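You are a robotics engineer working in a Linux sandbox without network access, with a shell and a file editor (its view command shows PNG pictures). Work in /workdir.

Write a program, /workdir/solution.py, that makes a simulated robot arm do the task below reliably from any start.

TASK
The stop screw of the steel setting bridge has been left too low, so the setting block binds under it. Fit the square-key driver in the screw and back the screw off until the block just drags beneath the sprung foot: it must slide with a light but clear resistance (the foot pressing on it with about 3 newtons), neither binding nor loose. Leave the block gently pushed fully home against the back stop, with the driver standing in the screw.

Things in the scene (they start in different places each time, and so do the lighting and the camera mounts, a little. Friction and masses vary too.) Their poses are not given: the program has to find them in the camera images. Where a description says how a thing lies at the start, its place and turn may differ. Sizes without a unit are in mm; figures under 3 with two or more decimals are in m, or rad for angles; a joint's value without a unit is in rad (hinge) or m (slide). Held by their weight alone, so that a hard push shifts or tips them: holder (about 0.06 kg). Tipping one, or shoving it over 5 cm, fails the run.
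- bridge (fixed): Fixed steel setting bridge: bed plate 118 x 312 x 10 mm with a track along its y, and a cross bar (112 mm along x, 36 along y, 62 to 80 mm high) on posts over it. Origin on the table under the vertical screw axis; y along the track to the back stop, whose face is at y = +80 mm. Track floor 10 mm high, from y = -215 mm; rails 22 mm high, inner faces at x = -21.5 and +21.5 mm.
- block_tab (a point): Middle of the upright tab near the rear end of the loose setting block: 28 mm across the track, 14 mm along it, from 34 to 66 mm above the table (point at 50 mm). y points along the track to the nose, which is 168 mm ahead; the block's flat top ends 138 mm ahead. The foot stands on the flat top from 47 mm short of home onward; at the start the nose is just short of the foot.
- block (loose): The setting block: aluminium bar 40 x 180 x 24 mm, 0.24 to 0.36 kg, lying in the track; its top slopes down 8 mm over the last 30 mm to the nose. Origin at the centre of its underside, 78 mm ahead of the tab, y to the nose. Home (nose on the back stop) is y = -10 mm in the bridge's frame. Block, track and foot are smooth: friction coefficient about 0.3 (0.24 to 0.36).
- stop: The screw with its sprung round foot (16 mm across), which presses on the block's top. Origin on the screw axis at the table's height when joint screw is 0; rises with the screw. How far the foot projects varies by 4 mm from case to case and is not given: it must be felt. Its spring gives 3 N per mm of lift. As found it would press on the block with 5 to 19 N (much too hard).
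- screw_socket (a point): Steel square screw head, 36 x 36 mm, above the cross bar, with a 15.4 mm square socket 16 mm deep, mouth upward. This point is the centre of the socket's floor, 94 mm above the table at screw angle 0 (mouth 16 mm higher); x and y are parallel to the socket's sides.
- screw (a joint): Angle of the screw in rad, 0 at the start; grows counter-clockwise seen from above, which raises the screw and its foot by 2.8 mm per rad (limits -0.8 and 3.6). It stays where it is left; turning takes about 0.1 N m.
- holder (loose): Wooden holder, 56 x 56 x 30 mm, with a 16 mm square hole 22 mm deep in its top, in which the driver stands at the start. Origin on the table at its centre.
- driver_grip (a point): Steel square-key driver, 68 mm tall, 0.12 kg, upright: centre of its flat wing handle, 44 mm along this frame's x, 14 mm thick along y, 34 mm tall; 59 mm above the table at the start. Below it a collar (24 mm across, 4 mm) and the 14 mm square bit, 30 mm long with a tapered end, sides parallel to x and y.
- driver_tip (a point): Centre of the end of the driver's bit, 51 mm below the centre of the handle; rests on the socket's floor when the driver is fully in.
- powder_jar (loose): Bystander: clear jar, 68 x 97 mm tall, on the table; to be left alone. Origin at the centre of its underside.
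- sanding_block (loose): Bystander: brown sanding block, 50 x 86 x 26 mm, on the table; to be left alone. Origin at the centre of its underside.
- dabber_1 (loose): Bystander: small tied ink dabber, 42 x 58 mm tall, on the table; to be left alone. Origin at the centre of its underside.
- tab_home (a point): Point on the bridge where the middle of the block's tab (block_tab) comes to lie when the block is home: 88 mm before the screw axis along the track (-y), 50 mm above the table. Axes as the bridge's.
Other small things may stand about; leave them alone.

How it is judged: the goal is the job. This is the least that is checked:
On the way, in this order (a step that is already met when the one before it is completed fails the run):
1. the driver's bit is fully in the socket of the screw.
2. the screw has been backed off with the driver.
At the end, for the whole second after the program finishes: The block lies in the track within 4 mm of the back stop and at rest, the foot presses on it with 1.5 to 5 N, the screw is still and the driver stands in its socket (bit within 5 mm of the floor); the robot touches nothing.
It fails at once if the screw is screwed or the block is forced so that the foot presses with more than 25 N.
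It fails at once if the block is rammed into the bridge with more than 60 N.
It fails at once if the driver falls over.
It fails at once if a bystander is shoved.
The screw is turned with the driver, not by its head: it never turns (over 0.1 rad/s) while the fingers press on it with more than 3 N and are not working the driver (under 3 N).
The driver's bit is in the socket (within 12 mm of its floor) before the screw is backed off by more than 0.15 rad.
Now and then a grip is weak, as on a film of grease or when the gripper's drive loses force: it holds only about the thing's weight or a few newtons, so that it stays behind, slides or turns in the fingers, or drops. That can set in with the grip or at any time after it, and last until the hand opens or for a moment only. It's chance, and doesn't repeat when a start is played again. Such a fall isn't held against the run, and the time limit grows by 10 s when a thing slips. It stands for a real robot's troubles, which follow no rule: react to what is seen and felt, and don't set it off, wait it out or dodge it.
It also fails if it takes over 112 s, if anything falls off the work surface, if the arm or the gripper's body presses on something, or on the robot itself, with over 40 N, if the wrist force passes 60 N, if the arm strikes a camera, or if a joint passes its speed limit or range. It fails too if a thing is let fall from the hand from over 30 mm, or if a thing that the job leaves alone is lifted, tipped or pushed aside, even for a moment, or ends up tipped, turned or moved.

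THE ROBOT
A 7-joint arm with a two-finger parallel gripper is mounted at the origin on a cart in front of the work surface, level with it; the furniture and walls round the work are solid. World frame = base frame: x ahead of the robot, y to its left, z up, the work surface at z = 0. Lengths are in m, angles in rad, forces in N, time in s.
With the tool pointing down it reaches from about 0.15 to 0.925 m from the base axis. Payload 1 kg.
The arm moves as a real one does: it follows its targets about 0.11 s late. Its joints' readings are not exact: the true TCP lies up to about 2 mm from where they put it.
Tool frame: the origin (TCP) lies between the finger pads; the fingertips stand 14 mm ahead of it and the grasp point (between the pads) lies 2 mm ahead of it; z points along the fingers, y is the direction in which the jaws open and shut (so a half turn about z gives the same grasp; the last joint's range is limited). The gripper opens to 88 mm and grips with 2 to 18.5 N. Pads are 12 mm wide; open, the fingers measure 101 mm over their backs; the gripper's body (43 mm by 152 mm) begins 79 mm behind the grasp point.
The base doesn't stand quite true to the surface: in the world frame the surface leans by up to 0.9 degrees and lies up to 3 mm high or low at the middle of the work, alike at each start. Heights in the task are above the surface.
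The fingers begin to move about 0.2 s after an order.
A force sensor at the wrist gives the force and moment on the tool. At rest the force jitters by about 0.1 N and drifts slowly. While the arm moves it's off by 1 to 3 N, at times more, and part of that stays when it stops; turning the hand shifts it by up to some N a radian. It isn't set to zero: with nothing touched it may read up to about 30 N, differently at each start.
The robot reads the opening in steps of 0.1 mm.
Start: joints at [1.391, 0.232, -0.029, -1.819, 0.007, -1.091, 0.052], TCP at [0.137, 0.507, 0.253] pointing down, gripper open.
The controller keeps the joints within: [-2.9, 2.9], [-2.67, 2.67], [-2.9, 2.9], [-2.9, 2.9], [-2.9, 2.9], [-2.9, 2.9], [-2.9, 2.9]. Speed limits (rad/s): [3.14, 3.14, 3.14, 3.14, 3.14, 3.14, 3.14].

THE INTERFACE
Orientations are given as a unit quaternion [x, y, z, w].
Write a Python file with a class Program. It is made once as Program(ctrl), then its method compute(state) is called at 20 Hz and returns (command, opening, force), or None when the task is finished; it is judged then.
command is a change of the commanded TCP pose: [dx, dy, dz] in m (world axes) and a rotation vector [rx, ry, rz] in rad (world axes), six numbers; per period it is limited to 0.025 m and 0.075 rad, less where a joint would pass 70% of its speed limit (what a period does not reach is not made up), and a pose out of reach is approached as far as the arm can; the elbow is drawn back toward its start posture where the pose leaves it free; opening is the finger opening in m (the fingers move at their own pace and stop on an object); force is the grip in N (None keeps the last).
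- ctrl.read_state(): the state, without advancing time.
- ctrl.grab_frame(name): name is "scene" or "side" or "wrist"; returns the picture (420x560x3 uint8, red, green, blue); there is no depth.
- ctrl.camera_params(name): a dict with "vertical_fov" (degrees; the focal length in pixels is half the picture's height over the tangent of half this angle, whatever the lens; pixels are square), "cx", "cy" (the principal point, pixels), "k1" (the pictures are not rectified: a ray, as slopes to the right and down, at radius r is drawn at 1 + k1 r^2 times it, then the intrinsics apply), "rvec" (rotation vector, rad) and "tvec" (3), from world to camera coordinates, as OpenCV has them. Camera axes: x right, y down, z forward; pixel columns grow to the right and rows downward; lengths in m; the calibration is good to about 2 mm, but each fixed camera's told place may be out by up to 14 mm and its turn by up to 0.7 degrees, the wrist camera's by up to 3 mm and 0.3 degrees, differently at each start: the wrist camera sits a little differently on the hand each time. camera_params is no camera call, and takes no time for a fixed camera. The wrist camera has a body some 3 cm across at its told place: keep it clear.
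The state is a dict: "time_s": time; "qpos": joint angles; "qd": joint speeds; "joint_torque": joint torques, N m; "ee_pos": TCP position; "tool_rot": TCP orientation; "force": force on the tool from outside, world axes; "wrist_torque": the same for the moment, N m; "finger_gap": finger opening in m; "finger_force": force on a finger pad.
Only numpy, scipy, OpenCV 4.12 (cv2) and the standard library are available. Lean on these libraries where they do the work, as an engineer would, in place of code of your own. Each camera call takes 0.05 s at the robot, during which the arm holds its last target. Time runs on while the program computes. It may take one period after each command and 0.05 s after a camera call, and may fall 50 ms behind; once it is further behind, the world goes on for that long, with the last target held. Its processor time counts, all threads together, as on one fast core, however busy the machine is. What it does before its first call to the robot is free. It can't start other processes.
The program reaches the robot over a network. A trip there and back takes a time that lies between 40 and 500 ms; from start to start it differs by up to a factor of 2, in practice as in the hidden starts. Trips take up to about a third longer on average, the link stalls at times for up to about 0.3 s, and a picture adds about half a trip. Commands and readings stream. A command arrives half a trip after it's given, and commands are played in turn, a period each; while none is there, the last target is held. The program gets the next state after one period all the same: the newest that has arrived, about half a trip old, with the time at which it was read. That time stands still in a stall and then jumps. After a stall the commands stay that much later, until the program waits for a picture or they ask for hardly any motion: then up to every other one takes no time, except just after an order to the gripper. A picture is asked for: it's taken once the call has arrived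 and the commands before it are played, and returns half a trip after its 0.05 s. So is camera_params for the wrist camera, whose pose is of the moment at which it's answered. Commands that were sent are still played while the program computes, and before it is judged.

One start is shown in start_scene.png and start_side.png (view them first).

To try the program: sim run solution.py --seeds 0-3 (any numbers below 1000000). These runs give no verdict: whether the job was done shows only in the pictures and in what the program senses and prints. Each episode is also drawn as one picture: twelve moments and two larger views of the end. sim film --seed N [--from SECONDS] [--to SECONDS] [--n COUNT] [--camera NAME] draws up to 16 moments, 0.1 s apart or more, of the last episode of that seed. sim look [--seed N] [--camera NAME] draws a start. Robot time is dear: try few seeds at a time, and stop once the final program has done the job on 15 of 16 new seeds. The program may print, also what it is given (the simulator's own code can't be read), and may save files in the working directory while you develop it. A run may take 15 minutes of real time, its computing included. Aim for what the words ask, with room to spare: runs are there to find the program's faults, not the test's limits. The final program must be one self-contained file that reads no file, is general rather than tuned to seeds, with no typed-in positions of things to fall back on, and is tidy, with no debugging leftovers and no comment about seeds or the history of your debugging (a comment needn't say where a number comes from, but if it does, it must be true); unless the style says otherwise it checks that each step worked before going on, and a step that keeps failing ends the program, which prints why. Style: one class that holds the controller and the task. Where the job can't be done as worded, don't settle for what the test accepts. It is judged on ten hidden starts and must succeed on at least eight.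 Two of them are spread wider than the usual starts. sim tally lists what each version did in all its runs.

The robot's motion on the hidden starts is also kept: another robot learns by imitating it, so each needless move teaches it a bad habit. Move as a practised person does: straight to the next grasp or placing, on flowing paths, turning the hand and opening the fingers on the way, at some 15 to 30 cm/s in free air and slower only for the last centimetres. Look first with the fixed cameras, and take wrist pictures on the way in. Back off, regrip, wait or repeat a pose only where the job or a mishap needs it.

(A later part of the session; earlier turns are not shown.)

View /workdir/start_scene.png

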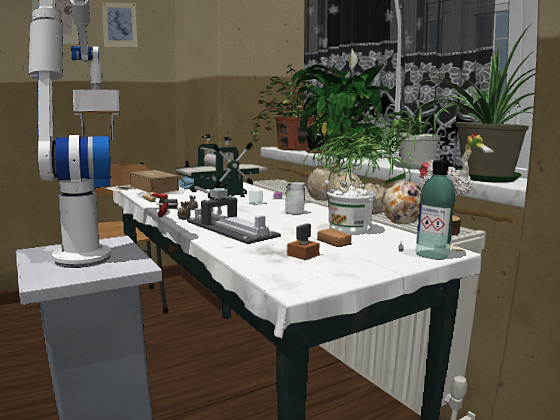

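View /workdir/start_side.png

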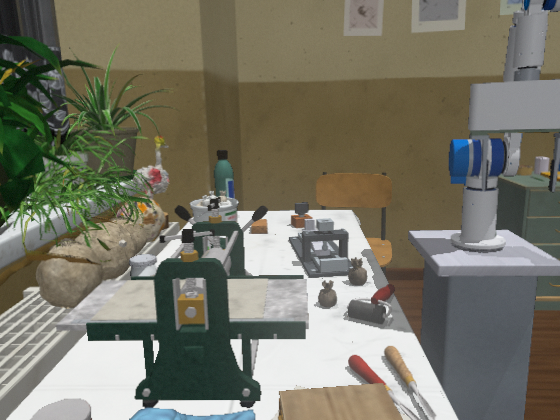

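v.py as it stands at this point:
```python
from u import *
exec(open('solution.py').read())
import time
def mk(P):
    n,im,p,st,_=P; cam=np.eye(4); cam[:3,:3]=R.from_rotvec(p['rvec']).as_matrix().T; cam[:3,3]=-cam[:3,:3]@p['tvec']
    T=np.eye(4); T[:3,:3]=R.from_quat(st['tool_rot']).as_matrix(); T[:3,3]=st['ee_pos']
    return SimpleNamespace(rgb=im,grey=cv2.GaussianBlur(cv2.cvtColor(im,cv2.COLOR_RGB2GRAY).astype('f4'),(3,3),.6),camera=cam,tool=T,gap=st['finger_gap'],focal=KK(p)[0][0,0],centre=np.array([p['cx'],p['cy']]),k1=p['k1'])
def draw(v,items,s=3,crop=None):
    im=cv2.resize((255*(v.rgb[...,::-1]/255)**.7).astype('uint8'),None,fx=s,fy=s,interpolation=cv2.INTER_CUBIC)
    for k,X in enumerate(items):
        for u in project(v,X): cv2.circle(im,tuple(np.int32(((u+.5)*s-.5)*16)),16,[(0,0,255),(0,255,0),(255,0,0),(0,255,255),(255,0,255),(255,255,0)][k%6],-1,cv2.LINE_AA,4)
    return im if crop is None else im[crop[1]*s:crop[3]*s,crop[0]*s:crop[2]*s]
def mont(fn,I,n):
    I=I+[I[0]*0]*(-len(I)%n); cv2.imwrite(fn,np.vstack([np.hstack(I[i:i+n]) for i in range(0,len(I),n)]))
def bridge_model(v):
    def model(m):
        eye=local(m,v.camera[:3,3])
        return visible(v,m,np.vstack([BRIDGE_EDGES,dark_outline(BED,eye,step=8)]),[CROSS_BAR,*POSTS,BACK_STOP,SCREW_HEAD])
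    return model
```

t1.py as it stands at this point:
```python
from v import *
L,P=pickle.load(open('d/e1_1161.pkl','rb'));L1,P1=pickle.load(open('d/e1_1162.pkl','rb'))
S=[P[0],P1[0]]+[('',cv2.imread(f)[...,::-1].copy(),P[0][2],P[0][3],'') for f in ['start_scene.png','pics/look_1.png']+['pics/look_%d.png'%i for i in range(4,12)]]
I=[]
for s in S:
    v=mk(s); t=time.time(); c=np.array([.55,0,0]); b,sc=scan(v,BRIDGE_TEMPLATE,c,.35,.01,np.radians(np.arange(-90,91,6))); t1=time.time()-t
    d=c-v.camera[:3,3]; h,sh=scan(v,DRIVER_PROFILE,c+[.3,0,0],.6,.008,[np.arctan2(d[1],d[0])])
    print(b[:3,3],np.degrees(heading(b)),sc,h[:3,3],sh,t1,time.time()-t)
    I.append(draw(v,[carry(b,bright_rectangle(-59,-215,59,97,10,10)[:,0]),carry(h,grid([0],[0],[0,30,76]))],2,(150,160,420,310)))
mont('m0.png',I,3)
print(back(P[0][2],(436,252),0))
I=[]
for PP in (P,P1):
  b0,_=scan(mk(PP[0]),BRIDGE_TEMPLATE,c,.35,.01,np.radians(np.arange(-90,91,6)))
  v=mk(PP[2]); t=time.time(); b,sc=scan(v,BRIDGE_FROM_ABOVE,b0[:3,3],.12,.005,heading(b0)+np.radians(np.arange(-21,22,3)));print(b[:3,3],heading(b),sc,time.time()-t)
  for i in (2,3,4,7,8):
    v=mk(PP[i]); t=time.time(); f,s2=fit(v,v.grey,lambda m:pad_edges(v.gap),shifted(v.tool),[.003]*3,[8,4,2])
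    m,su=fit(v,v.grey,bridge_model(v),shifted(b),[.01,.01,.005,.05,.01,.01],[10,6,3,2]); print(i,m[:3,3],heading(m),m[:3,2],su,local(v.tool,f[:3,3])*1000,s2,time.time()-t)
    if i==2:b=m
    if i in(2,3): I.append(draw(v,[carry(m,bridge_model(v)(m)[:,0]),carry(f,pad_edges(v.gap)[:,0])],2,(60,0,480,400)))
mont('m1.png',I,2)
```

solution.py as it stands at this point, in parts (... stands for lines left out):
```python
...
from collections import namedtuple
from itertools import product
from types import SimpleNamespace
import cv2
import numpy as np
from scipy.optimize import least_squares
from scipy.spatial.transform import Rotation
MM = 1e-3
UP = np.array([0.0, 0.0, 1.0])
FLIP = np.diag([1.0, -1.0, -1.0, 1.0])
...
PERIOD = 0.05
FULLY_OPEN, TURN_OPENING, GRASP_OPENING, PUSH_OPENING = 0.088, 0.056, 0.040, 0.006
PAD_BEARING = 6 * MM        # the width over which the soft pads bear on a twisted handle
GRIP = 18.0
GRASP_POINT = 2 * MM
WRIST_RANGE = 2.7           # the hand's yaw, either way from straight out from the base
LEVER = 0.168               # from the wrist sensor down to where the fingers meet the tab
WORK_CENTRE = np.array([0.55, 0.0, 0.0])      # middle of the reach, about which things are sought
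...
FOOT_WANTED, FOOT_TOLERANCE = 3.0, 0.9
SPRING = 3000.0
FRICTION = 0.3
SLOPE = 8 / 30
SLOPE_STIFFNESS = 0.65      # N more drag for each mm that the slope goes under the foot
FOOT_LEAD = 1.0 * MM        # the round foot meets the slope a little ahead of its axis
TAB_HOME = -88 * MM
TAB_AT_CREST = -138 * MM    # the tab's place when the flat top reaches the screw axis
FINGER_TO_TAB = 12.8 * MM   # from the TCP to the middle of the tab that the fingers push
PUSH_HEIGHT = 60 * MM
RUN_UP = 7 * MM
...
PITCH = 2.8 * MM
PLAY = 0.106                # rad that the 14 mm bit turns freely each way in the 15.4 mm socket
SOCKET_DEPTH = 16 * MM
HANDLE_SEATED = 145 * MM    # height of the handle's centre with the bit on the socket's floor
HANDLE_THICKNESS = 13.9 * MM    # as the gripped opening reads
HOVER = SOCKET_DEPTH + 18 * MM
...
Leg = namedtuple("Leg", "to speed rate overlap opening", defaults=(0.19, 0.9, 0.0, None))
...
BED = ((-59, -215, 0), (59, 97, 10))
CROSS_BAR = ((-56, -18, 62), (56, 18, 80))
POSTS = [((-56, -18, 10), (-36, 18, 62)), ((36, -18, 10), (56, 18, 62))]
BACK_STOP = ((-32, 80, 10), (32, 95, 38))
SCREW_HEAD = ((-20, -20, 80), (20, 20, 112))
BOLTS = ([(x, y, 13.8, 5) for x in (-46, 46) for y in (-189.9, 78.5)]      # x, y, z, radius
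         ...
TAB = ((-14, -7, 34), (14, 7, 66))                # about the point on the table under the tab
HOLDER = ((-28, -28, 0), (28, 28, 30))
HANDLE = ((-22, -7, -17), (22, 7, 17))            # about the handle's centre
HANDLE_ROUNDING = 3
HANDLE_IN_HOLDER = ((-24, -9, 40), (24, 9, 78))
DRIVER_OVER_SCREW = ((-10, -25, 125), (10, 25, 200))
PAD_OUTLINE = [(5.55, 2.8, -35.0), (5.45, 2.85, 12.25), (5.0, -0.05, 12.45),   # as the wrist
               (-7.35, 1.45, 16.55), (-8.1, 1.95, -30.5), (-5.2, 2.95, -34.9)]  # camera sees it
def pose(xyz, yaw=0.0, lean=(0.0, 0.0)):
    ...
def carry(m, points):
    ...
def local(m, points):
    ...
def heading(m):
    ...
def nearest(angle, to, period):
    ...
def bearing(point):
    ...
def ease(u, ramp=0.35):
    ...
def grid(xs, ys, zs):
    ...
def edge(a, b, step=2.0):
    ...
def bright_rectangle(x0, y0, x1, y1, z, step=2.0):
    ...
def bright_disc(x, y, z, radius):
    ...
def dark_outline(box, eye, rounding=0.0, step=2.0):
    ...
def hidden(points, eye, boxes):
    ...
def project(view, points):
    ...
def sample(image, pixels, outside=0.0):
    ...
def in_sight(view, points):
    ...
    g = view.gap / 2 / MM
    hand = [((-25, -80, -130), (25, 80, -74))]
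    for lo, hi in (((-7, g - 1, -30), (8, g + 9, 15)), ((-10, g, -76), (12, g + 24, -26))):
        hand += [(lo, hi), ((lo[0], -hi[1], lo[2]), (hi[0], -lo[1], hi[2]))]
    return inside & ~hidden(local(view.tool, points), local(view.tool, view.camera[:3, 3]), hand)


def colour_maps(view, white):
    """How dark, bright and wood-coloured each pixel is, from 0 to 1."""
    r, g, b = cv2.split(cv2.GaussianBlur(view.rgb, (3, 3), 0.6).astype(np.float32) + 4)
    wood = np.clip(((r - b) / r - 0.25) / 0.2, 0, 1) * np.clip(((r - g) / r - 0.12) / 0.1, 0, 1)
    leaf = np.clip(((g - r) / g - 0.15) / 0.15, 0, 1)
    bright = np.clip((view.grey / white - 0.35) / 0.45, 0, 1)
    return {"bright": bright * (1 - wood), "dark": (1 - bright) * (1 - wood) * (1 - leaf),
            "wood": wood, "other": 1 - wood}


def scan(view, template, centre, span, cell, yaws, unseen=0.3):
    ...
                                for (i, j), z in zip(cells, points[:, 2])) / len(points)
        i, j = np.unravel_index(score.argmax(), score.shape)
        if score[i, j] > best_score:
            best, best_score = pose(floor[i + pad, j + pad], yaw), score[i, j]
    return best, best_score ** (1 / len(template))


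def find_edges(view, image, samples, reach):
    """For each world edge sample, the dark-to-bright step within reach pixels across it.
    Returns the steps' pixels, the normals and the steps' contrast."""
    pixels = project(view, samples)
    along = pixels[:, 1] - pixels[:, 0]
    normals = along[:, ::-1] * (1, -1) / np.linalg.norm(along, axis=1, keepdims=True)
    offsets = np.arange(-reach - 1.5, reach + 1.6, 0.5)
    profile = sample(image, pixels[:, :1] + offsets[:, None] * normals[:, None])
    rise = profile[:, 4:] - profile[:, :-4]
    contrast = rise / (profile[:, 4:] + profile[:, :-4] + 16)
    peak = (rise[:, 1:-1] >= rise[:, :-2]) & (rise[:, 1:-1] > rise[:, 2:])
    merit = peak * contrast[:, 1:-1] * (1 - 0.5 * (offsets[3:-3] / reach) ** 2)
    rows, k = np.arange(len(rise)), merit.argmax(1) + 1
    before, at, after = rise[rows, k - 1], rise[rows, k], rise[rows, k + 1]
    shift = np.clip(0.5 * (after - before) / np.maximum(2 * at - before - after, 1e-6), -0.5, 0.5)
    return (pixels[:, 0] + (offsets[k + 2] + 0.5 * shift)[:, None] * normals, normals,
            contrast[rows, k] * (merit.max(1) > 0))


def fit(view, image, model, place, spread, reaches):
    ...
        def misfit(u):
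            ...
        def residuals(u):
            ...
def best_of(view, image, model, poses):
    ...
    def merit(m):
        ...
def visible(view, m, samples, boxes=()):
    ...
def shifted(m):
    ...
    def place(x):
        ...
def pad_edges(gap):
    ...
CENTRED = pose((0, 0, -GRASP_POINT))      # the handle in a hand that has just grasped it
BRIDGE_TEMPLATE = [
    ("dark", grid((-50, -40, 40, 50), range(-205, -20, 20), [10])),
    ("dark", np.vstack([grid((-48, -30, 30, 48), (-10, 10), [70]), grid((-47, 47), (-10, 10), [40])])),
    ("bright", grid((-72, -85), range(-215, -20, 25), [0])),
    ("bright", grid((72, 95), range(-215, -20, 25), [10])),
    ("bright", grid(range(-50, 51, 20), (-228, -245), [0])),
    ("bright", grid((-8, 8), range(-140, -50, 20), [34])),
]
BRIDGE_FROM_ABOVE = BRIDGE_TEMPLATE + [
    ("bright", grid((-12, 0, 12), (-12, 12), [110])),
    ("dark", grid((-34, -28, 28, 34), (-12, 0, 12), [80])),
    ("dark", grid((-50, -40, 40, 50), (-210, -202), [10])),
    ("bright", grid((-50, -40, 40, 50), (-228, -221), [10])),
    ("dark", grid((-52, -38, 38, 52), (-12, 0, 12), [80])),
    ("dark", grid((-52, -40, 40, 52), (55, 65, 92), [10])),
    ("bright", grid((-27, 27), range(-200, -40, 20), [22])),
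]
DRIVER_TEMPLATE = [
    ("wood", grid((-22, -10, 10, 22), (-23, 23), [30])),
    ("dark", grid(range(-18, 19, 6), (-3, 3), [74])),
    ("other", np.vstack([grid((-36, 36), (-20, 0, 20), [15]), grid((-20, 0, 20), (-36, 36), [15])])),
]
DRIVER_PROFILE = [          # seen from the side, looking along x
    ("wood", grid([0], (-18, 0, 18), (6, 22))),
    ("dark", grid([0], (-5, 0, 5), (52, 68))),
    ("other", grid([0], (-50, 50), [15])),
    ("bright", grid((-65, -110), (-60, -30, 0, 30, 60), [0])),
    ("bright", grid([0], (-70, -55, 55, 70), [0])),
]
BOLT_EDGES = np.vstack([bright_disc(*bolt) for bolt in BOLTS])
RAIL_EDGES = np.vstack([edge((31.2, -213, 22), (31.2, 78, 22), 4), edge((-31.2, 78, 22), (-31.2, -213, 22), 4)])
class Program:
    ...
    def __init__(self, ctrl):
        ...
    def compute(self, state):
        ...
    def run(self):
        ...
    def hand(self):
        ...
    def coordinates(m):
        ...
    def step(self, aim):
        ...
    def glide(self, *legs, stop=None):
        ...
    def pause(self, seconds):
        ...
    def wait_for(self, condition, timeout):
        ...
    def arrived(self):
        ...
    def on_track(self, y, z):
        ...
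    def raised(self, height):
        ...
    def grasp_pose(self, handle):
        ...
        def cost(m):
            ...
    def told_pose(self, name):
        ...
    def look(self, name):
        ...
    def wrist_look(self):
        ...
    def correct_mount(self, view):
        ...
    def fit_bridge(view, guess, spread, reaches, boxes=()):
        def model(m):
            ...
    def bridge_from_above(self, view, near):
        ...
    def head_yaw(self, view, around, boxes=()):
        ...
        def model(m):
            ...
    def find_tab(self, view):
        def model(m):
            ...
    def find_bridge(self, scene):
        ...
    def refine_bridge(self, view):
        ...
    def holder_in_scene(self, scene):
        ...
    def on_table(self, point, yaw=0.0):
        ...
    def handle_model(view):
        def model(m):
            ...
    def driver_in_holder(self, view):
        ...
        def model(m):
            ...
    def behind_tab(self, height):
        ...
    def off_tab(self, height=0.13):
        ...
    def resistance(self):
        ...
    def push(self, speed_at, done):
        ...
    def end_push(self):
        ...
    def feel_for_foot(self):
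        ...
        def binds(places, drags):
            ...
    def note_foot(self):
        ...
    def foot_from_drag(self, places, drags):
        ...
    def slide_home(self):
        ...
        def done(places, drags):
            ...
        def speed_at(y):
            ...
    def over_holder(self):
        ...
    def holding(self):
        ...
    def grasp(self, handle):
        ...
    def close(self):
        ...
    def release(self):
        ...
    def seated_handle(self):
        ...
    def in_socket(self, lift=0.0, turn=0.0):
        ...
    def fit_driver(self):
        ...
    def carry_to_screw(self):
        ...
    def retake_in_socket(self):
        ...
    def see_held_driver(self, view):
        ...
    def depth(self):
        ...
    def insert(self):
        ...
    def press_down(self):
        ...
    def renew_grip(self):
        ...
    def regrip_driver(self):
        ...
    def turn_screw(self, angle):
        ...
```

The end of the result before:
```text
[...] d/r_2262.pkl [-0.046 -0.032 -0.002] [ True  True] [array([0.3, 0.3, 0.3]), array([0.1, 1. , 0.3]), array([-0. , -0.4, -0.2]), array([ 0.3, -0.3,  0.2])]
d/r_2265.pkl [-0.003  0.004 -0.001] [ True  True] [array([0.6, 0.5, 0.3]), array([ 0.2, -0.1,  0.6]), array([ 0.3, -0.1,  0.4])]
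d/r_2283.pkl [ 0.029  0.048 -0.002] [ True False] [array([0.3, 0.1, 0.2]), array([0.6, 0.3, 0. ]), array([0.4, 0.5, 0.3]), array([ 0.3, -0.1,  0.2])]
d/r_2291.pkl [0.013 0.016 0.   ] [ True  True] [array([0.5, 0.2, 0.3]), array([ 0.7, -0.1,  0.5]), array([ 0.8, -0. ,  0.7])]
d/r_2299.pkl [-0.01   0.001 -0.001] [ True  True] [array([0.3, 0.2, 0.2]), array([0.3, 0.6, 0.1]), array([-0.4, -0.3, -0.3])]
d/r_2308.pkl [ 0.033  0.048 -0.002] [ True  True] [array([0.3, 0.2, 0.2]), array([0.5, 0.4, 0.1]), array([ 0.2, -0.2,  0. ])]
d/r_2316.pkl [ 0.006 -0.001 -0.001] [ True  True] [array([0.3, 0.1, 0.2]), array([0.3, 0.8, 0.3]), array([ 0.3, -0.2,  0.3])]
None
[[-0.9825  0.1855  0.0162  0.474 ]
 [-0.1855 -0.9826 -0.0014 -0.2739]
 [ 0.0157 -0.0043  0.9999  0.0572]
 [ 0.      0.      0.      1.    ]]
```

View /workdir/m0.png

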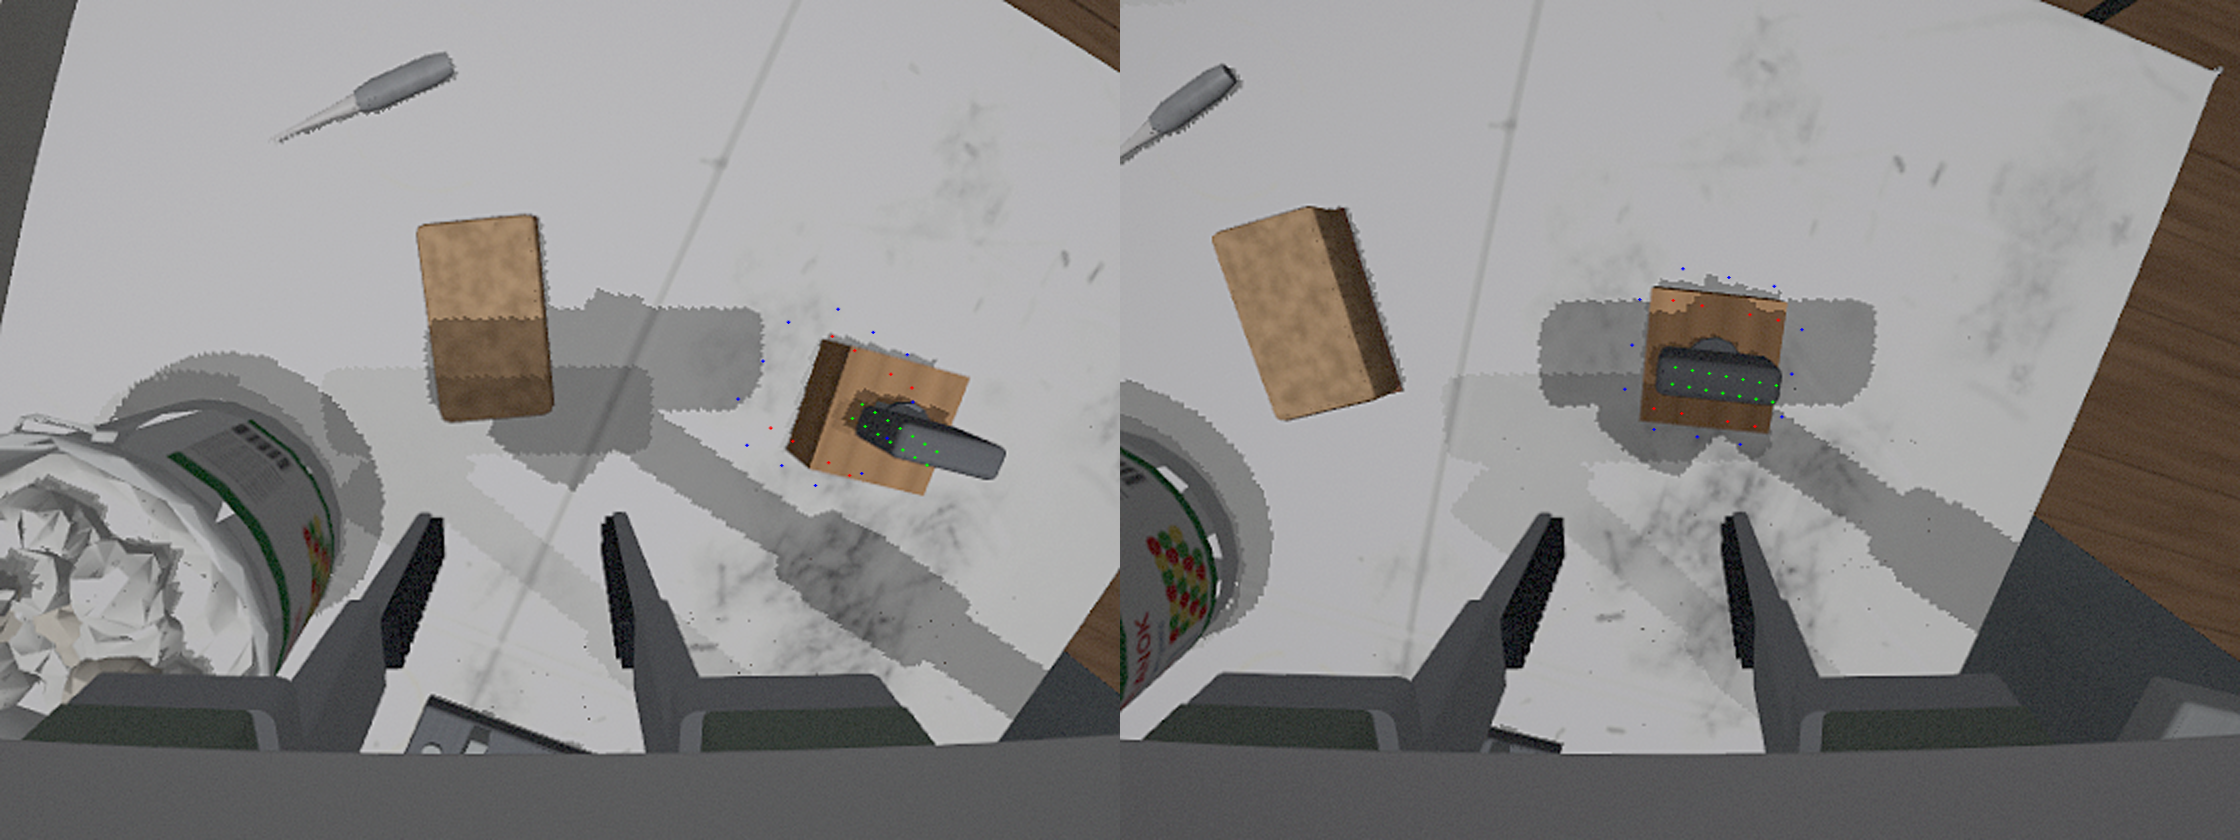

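```bash
cd /workdir; for s in $(seq 200 229); do sim look --seed $s --camera scene; done | sed 's/picture: //' > looks.txt; cat > t13.py <<'E'
from v import *
import copy
S=[]
for f in sorted(glob.glob('d/r_*')+glob.glob('old/r_*')): S.append(pickle.load(open(f,'rb'))[1][0])
for f in open('looks.txt').read().split()+['pics/look_%d.png'%i for i in range(4,12)]:
    v=copy.copy(S[0]); v.rgb=cv2.imread(f)[...,::-1].copy(); v.grey=cv2.GaussianBlur(cv2.cvtColor(v.rgb,cv2.COLOR_RGB2GRAY).astype('f4'),(3,3),.6); S.append(v)
I=[]
for v in S:
    b,sb=scan(v,BRIDGE_TEMPLATE,WORK_CENTRE,.35,.01,np.radians(np.arange(-90,91,6)))
    a=(DRIVER_PROFILE,WORK_CENTRE+[.3,0,0],.6,.008,[bearing(WORK_CENTRE-v.camera[:3,3])]); h,sh=scan(v,*a)
    w=copy.copy(v); w.rgb=v.rgb.copy(); w.grey=v.grey.copy(); u=project(v,h[:3,3]).astype(int); w.rgb[u[1]-14:u[1]+8,u[0]-20:u[0]+20]=240; w.grey[u[1]-14:u[1]+8,u[0]-20:u[0]+20]=240; h2,s2=scan(w,*a)
    im=draw(v,[carry(b,bright_rectangle(-59,-215,59,97,10,20)[:,0]),carry(h,grid([0],[0],[0,15,30,45,60,76])),carry(h2,grid([0],[0],[0,15,30,45,60,76]))],1,(170,170,420,300)).copy(); cv2.putText(im,'%.2f  %.2f / %.2f'%(sb,sh,s2),(5,124),0,.5,(0,0,200),1); I.append(im)
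mont('m0.png',I,7)
E
python t13.py
```

View /workdir/m0.png

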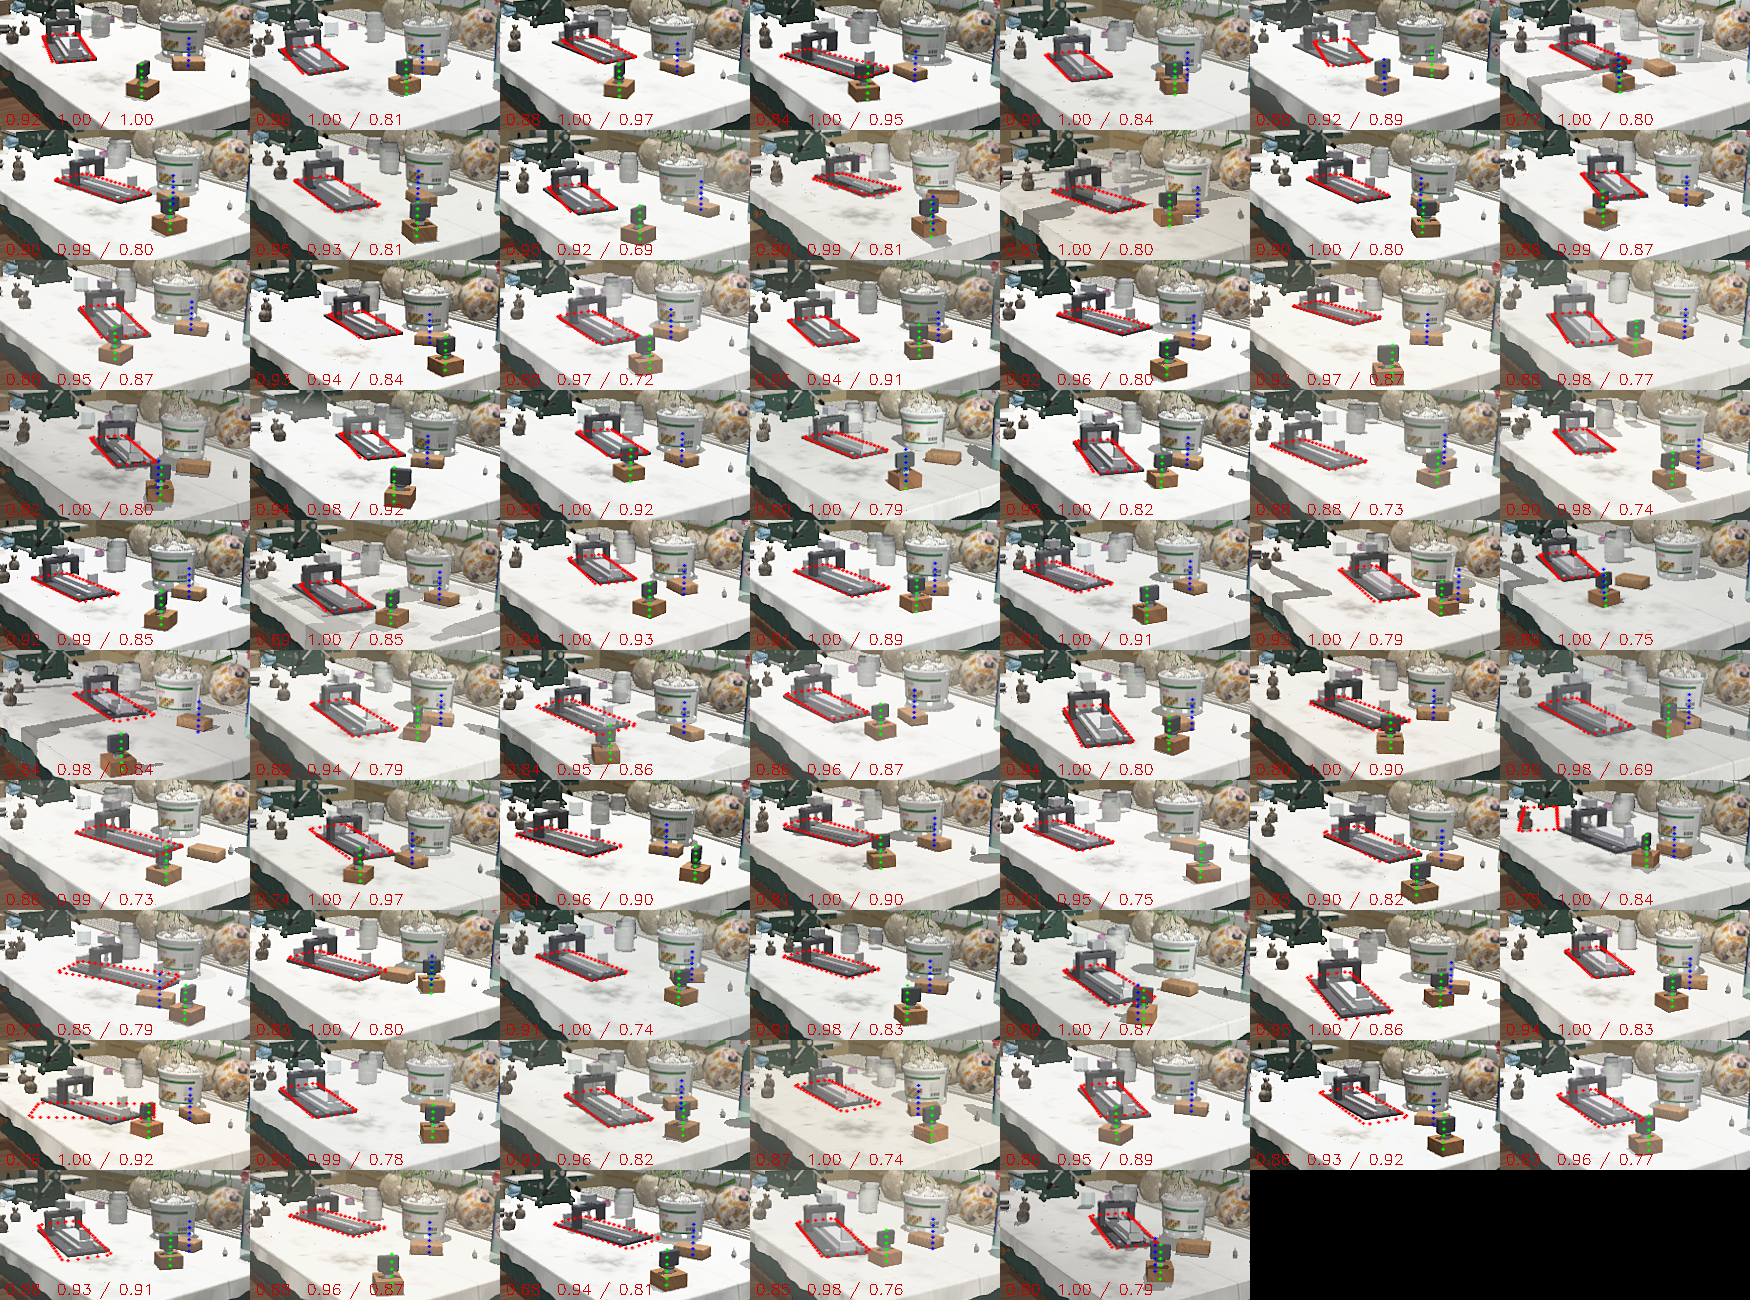

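```bash
cd /workdir; cp solution.py sol_v1.py; python - <<'E'
s=open('solution.py').read()
a=s.index('def colour_maps'); b=s.index('def find_edges')
s=s[:a]+'''def draw_thing(view, parts, m):
    """A flat-shaded drawing of a thing at pose m on the tablecloth. Returns the drawing, the
    mask of the thing with a margin round it, and the pixel of the drawing's corner."""
    corners = project(view, carry(m, np.array([list(product(*zip(*box))) for box, _ in parts]) * MM))
    margin = int(0.018 * view.focal / np.linalg.norm(m[:3, 3] - view.camera[:3, 3])) + 1
    origin = corners.min((0, 1)).astype(int) - margin
    width, height = corners.max((0, 1)).astype(int) + margin + 1 - origin
    drawing, mask = np.full((height, width, 3), CLOTH, np.uint8), np.zeros((height, width), np.uint8)
    for points, (_, colour) in zip(np.rint((corners - origin) * 16).astype(np.int32), parts):
        cv2.fillConvexPoly(mask, cv2.convexHull(points), 1, shift=4)
        cv2.fillConvexPoly(drawing, cv2.convexHull(points), [0.7 * c for c in colour], cv2.LINE_AA, 4)
        cv2.fillConvexPoly(drawing, cv2.convexHull(points[1::2]), colour, cv2.LINE_AA, 4)
    return drawing, cv2.dilate(mask, np.ones((2 * margin + 1,) * 2, np.uint8)), origin


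def slide(view, parts, m, span):
    """Slide the thing's drawing over the picture, as if the thing moved up to span over the
    table from pose m. Returns the best correlation and the pose for it."""
    drawing, mask, origin = draw_thing(view, parts, m)
    steps = np.linspace(-span, span, 2 * int(span / 0.003) + 1)
    moves = np.stack(np.meshgrid(steps, steps, [0.0]), -1)[:, :, 0]
    middle = m[:3, 3] + 0.03 * UP
    corners = origin + project(view, middle + moves) - project(view, middle)
    low = np.floor(corners.min((0, 1)))
    size = (np.ceil(corners.max((0, 1))) - low).astype(int) + mask.shape[::-1]
    patch = cv2.getRectSubPix(view.rgb, size, low + (size - 1) / 2)
    ...
'''+s[b:]
E
cat > m.py <<'E'
from v import *
import copy
CLOTH=(230,230,230); DARK=(85,85,92); LIGHT=(200,200,205); WOOD=(200,125,70)
BRIDGE_PARTS=[(BED,DARK),(BACK_STOP,LIGHT),(((-31,-215,10),(-22,80,22)),LIGHT),(((22,-215,10),(31,80,22)),LIGHT),(((-20,-200,10),(20,-20,34)),CLOTH),
 *[(p,DARK) for p in POSTS],(CROSS_BAR,DARK),(((-18,-18,82),(18,18,110)),LIGHT),(((-14,-195,34),(14,-181,66)),CLOTH)]
DRIVER_PARTS=[(HOLDER,WOOD),(((-7,-7,30),(7,7,42)),LIGHT),(((-22,-7,42),(22,7,76)),DARK)]
def draw_thing(view, parts, m, shrink):
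    corners = project(view, carry(m, np.array([list(product(*zip(*box))) for box, _ in parts]) * MM))/shrink
    margin = int(0.015 * view.focal/shrink / np.linalg.norm(m[:3, 3] - view.camera[:3, 3])) + 1
    origin = corners.min((0, 1)).astype(int) - margin
    width, height = corners.max((0, 1)).astype(int) + margin + 1 - origin
    drawing, mask = np.full((height, width, 3), CLOTH, np.uint8), np.zeros((height, width), np.uint8)
    for points, (_, colour) in zip(np.rint((corners - origin) * 16).astype(np.int32), parts):
        cv2.fillConvexPoly(mask, cv2.convexHull(points), 1, shift=4)
        cv2.fillConvexPoly(drawing, cv2.convexHull(points), [0.7 * c for c in colour], cv2.LINE_AA, 4)
        cv2.fillConvexPoly(drawing, cv2.convexHull(points[1::2]), colour, cv2.LINE_AA, 4)
    return drawing, cv2.dilate(mask, np.ones((2 * margin + 1,) * 2, np.uint8)), origin
def shades(rgb):
    r,g,b=cv2.split(rgb.astype(np.float32)); return cv2.merge([g,W*(r-b)])
W=1.5
def slide(view, image, parts, m, span, shrink):
    drawing, mask, origin = draw_thing(view, parts, m, shrink)
    steps = np.linspace(-span, span, 2 * min(int(span / 0.002),40) + 1)
    moves = np.stack(np.meshgrid(steps, steps, [0.0]), -1)[:, :, 0]
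    middle = m[:3, 3] + 0.03 * UP
    corners = origin + (project(view, middle + moves) - project(view, middle))/shrink
    low = np.floor(corners.min((0, 1)))
    size = (np.ceil(corners.max((0, 1))) - low).astype(int) + mask.shape[::-1]
    patch = cv2.getRectSubPix(image, size, low + (size - 1) / 2)
    scores = sample(np.nan_to_num(cv2.matchTemplate(shades(patch), shades(drawing), cv2.TM_CCOEFF_NORMED, mask=mask),posinf=0,neginf=0), corners-low)
    best=np.unravel_index(scores.argmax(),scores.shape)
    return scores[best], pose(moves[best])@m
def locate(view, parts, places, span, yaws, shrink):
    small=cv2.resize(view.rgb,None,fx=1/shrink,fy=1/shrink,interpolation=cv2.INTER_AREA)
    found=sorted((slide(view,small,parts,pose(p,yaw),span,shrink) for p in places for yaw in yaws),key=lambda f:-f[0])[:6]
    st=(yaws[1]-yaws[0])/3
    return max((slide(view,small,parts,m@pose((0,0,0),turn),0.04,shrink) for _,m in found for turn in(-st,0,st)),key=lambda f:f[0])
if __name__=='__main__':
  cv2.setNumThreads(1)
  S=[]
  for f in sorted(glob.glob('d/r_*')+glob.glob('old/r_*')): D=pickle.load(open(f,'rb')); S.append(D[1][0]); S[-1].true=D[3]
  for f in open('looks.txt').read().split()+['pics/look_%d.png'%i for i in range(4,12)]:
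    v=copy.copy(S[0]); v.rgb=cv2.imread(f)[...,::-1].copy(); v.true=None; S.append(v)
  I=[];E=[]
  for v in S:
    t=time.time(); sb,b=locate(v,BRIDGE_PARTS,[(.55,-.12,0),(.55,.2,0)],.25,np.radians(np.arange(-60,61,10)),2); t1=time.time()-t
    a=(DRIVER_PARTS,[(.55,y,0) for y in(-.35,0,.35)],.25,np.radians(np.arange(0,180,45)),1); sh,h=locate(v,*a); t=time.time()-t
    w=copy.copy(v); w.rgb=v.rgb.copy(); u=project(v,h[:3,3]).astype(int); w.rgb[u[1]-30:u[1]+8,u[0]-20:u[0]+20]=240; s2,h2=locate(w,*a)
    im=draw(v,[carry(b,bright_rectangle(-59,-215,59,97,10,20)[:,0]),carry(h,grid([0],[0],[0,15,30,45,60,76])),carry(h2,grid([0],[0],[0,15,30,45,60,76]))],1,(170,170,420,300)).copy(); cv2.putText(im,'%.2f  %.2f / %.2f'%(sb,sh,s2),(5,124),0,.5,(0,0,200),1); I.append(im)
    if v.true is not None: E.append(np.r_[local(b,v.true[:3,3])[:2]*1000,np.degrees(heading(v.true)-heading(b))].round())
  mont('m0.png',I,7); print(np.array(E).T,t1,t)
E
python m.py
```

View /workdir/m0.png

```text
Traceback (most recent call last):
  File "/workdir/m.py", line 46, in <module>
    t=time.time(); sb,b=locate(v,BRIDGE_PARTS,[(.55,-.12,0),(.55,.2,0)],.25,np.radians(np.arange(-60,61,10)),2); t1=time.time()-t
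                        ~~~~~~^^^^^^^^^^^^^^^^^^^^^^^^^^^^^^^^^^^^^^^^^^^^^^^^^^^^^^^^^^^^^^^^^^^^^^^^^^^^^^^^^
  File "/workdir/m.py", line 35, in locate
    found=sorted((slide(view,small,parts,pose(p,yaw),span,shrink) for p in places for yaw in yaws),key=lambda f:-f[0])[:6]
          ~~~~~~^^^^^^^^^^^^^^^^^^^^^^^^^^^^^^^^^^^^^^^^^^^^^^^^^^^^^^^^^^^^^^^^^^^^^^^^^^^^^^^^^^^^^^^^^^^^^^^^^^^^^^
  File "/workdir/m.py", line 35, in <genexpr>
    found=sorted((slide(view,small,parts,pose(p,yaw),span,shrink) for p in places for yaw in yaws),key=lambda f:-f[0])[:6]
                  ~~~~~^^^^^^^^^^^^^^^^^^^^^^^^^^^^^^^^^^^^^^^^^^
  File "/workdir/m.py", line 22, in slide
    drawing, mask, origin = draw_thing(view, parts, m, shrink)
                            ~~~~~~~~~~^^^^^^^^^^^^^^^^^^^^^^^^
  File "/workdir/m.py", line 16, in draw_thing
    cv2.fillConvexPoly(drawing, cv2.convexHull(points[1::2]), colour, cv2.LINE_AA, 4)
                                ~~~~~~~~~~~~~~^^^^^^^^^^^^^^
cv2.error: OpenCV(4.12.0) /io/opencv/modules/imgproc/src/convhull.cpp:143: error: (-215:Assertion failed) total >= 0 && (depth == CV_32F || depth == CV_32S) in function 'convexHull'
```

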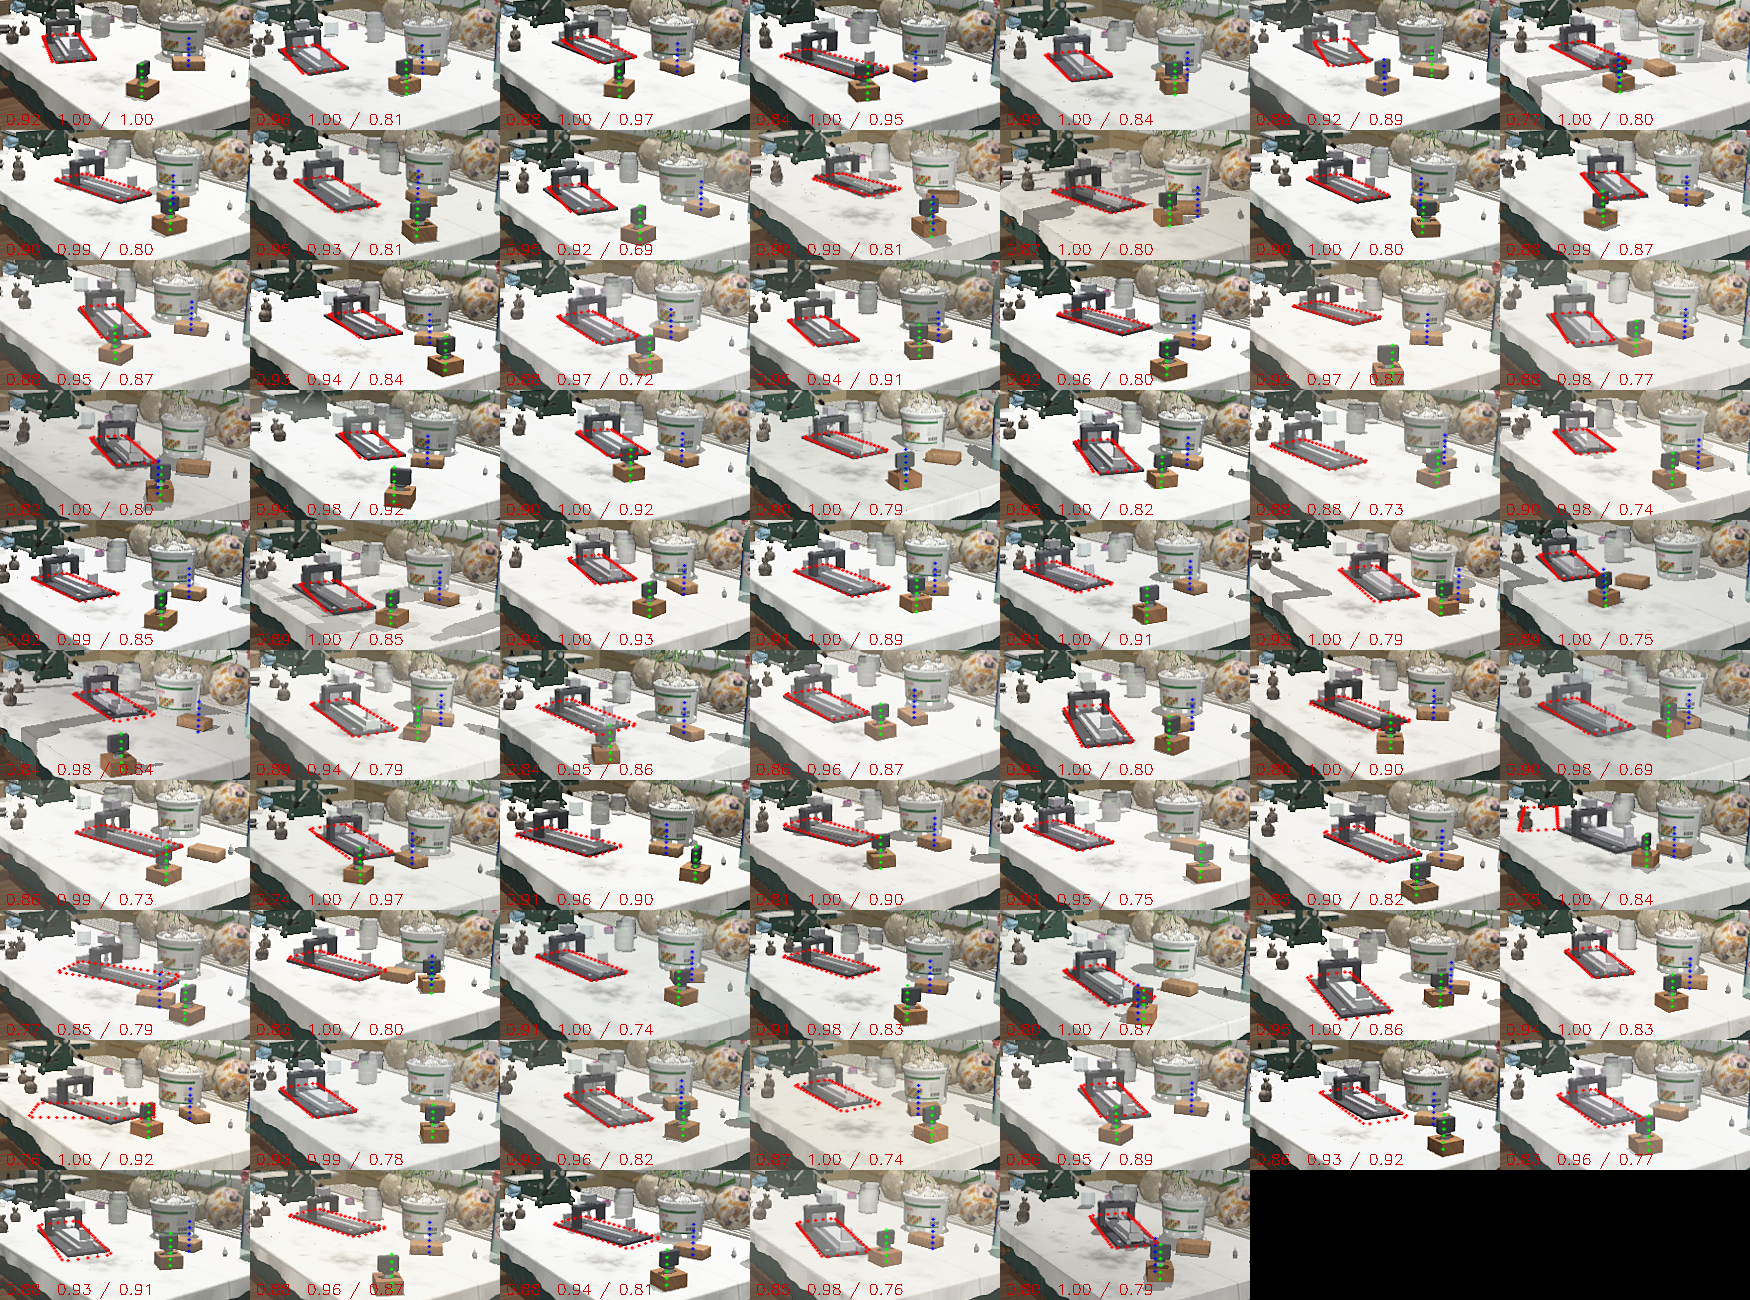

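```bash
cd /workdir; sed -i 's/astype(np.int32), parts/astype(np.int32, order="C"), parts/; s/convexHull(points\[1::2\])/convexHull(points[1::2].copy())/' m.py; python m.py && echo ok
```

View /workdir/m0.png

```text
[[ -6. -10.  -7. -16. -15.  15. -11. -14.  -2. -11. -22. -23.  -1. -12.  -9.  -6.  -4. -13. -25. -12. -17. -10. -14. -12. -19.  -5.  -9. -13. -12.
   -1.]
 [-33. -34. -20.  -3. -33. -39. -31.  -7. -15. -21. -35. -35. -22. -25. -21. -44.  -6. -14. -28. -22. -12.  -4.  -5. -15. -38. -27.   1. -44. -13.
   -3.]
 [  1.  -0.   0.  -4.   1.   1.  -1.  -2.   1.   1.   0.  -1.  -0.   3.  -1.  -1.  -1.   1.   3.  -0.  -5.   1.   2.   2.   1.   3.   2.   0.   0.
    2.]] 0.22728729248046875 0.4845082759857178
ok
```

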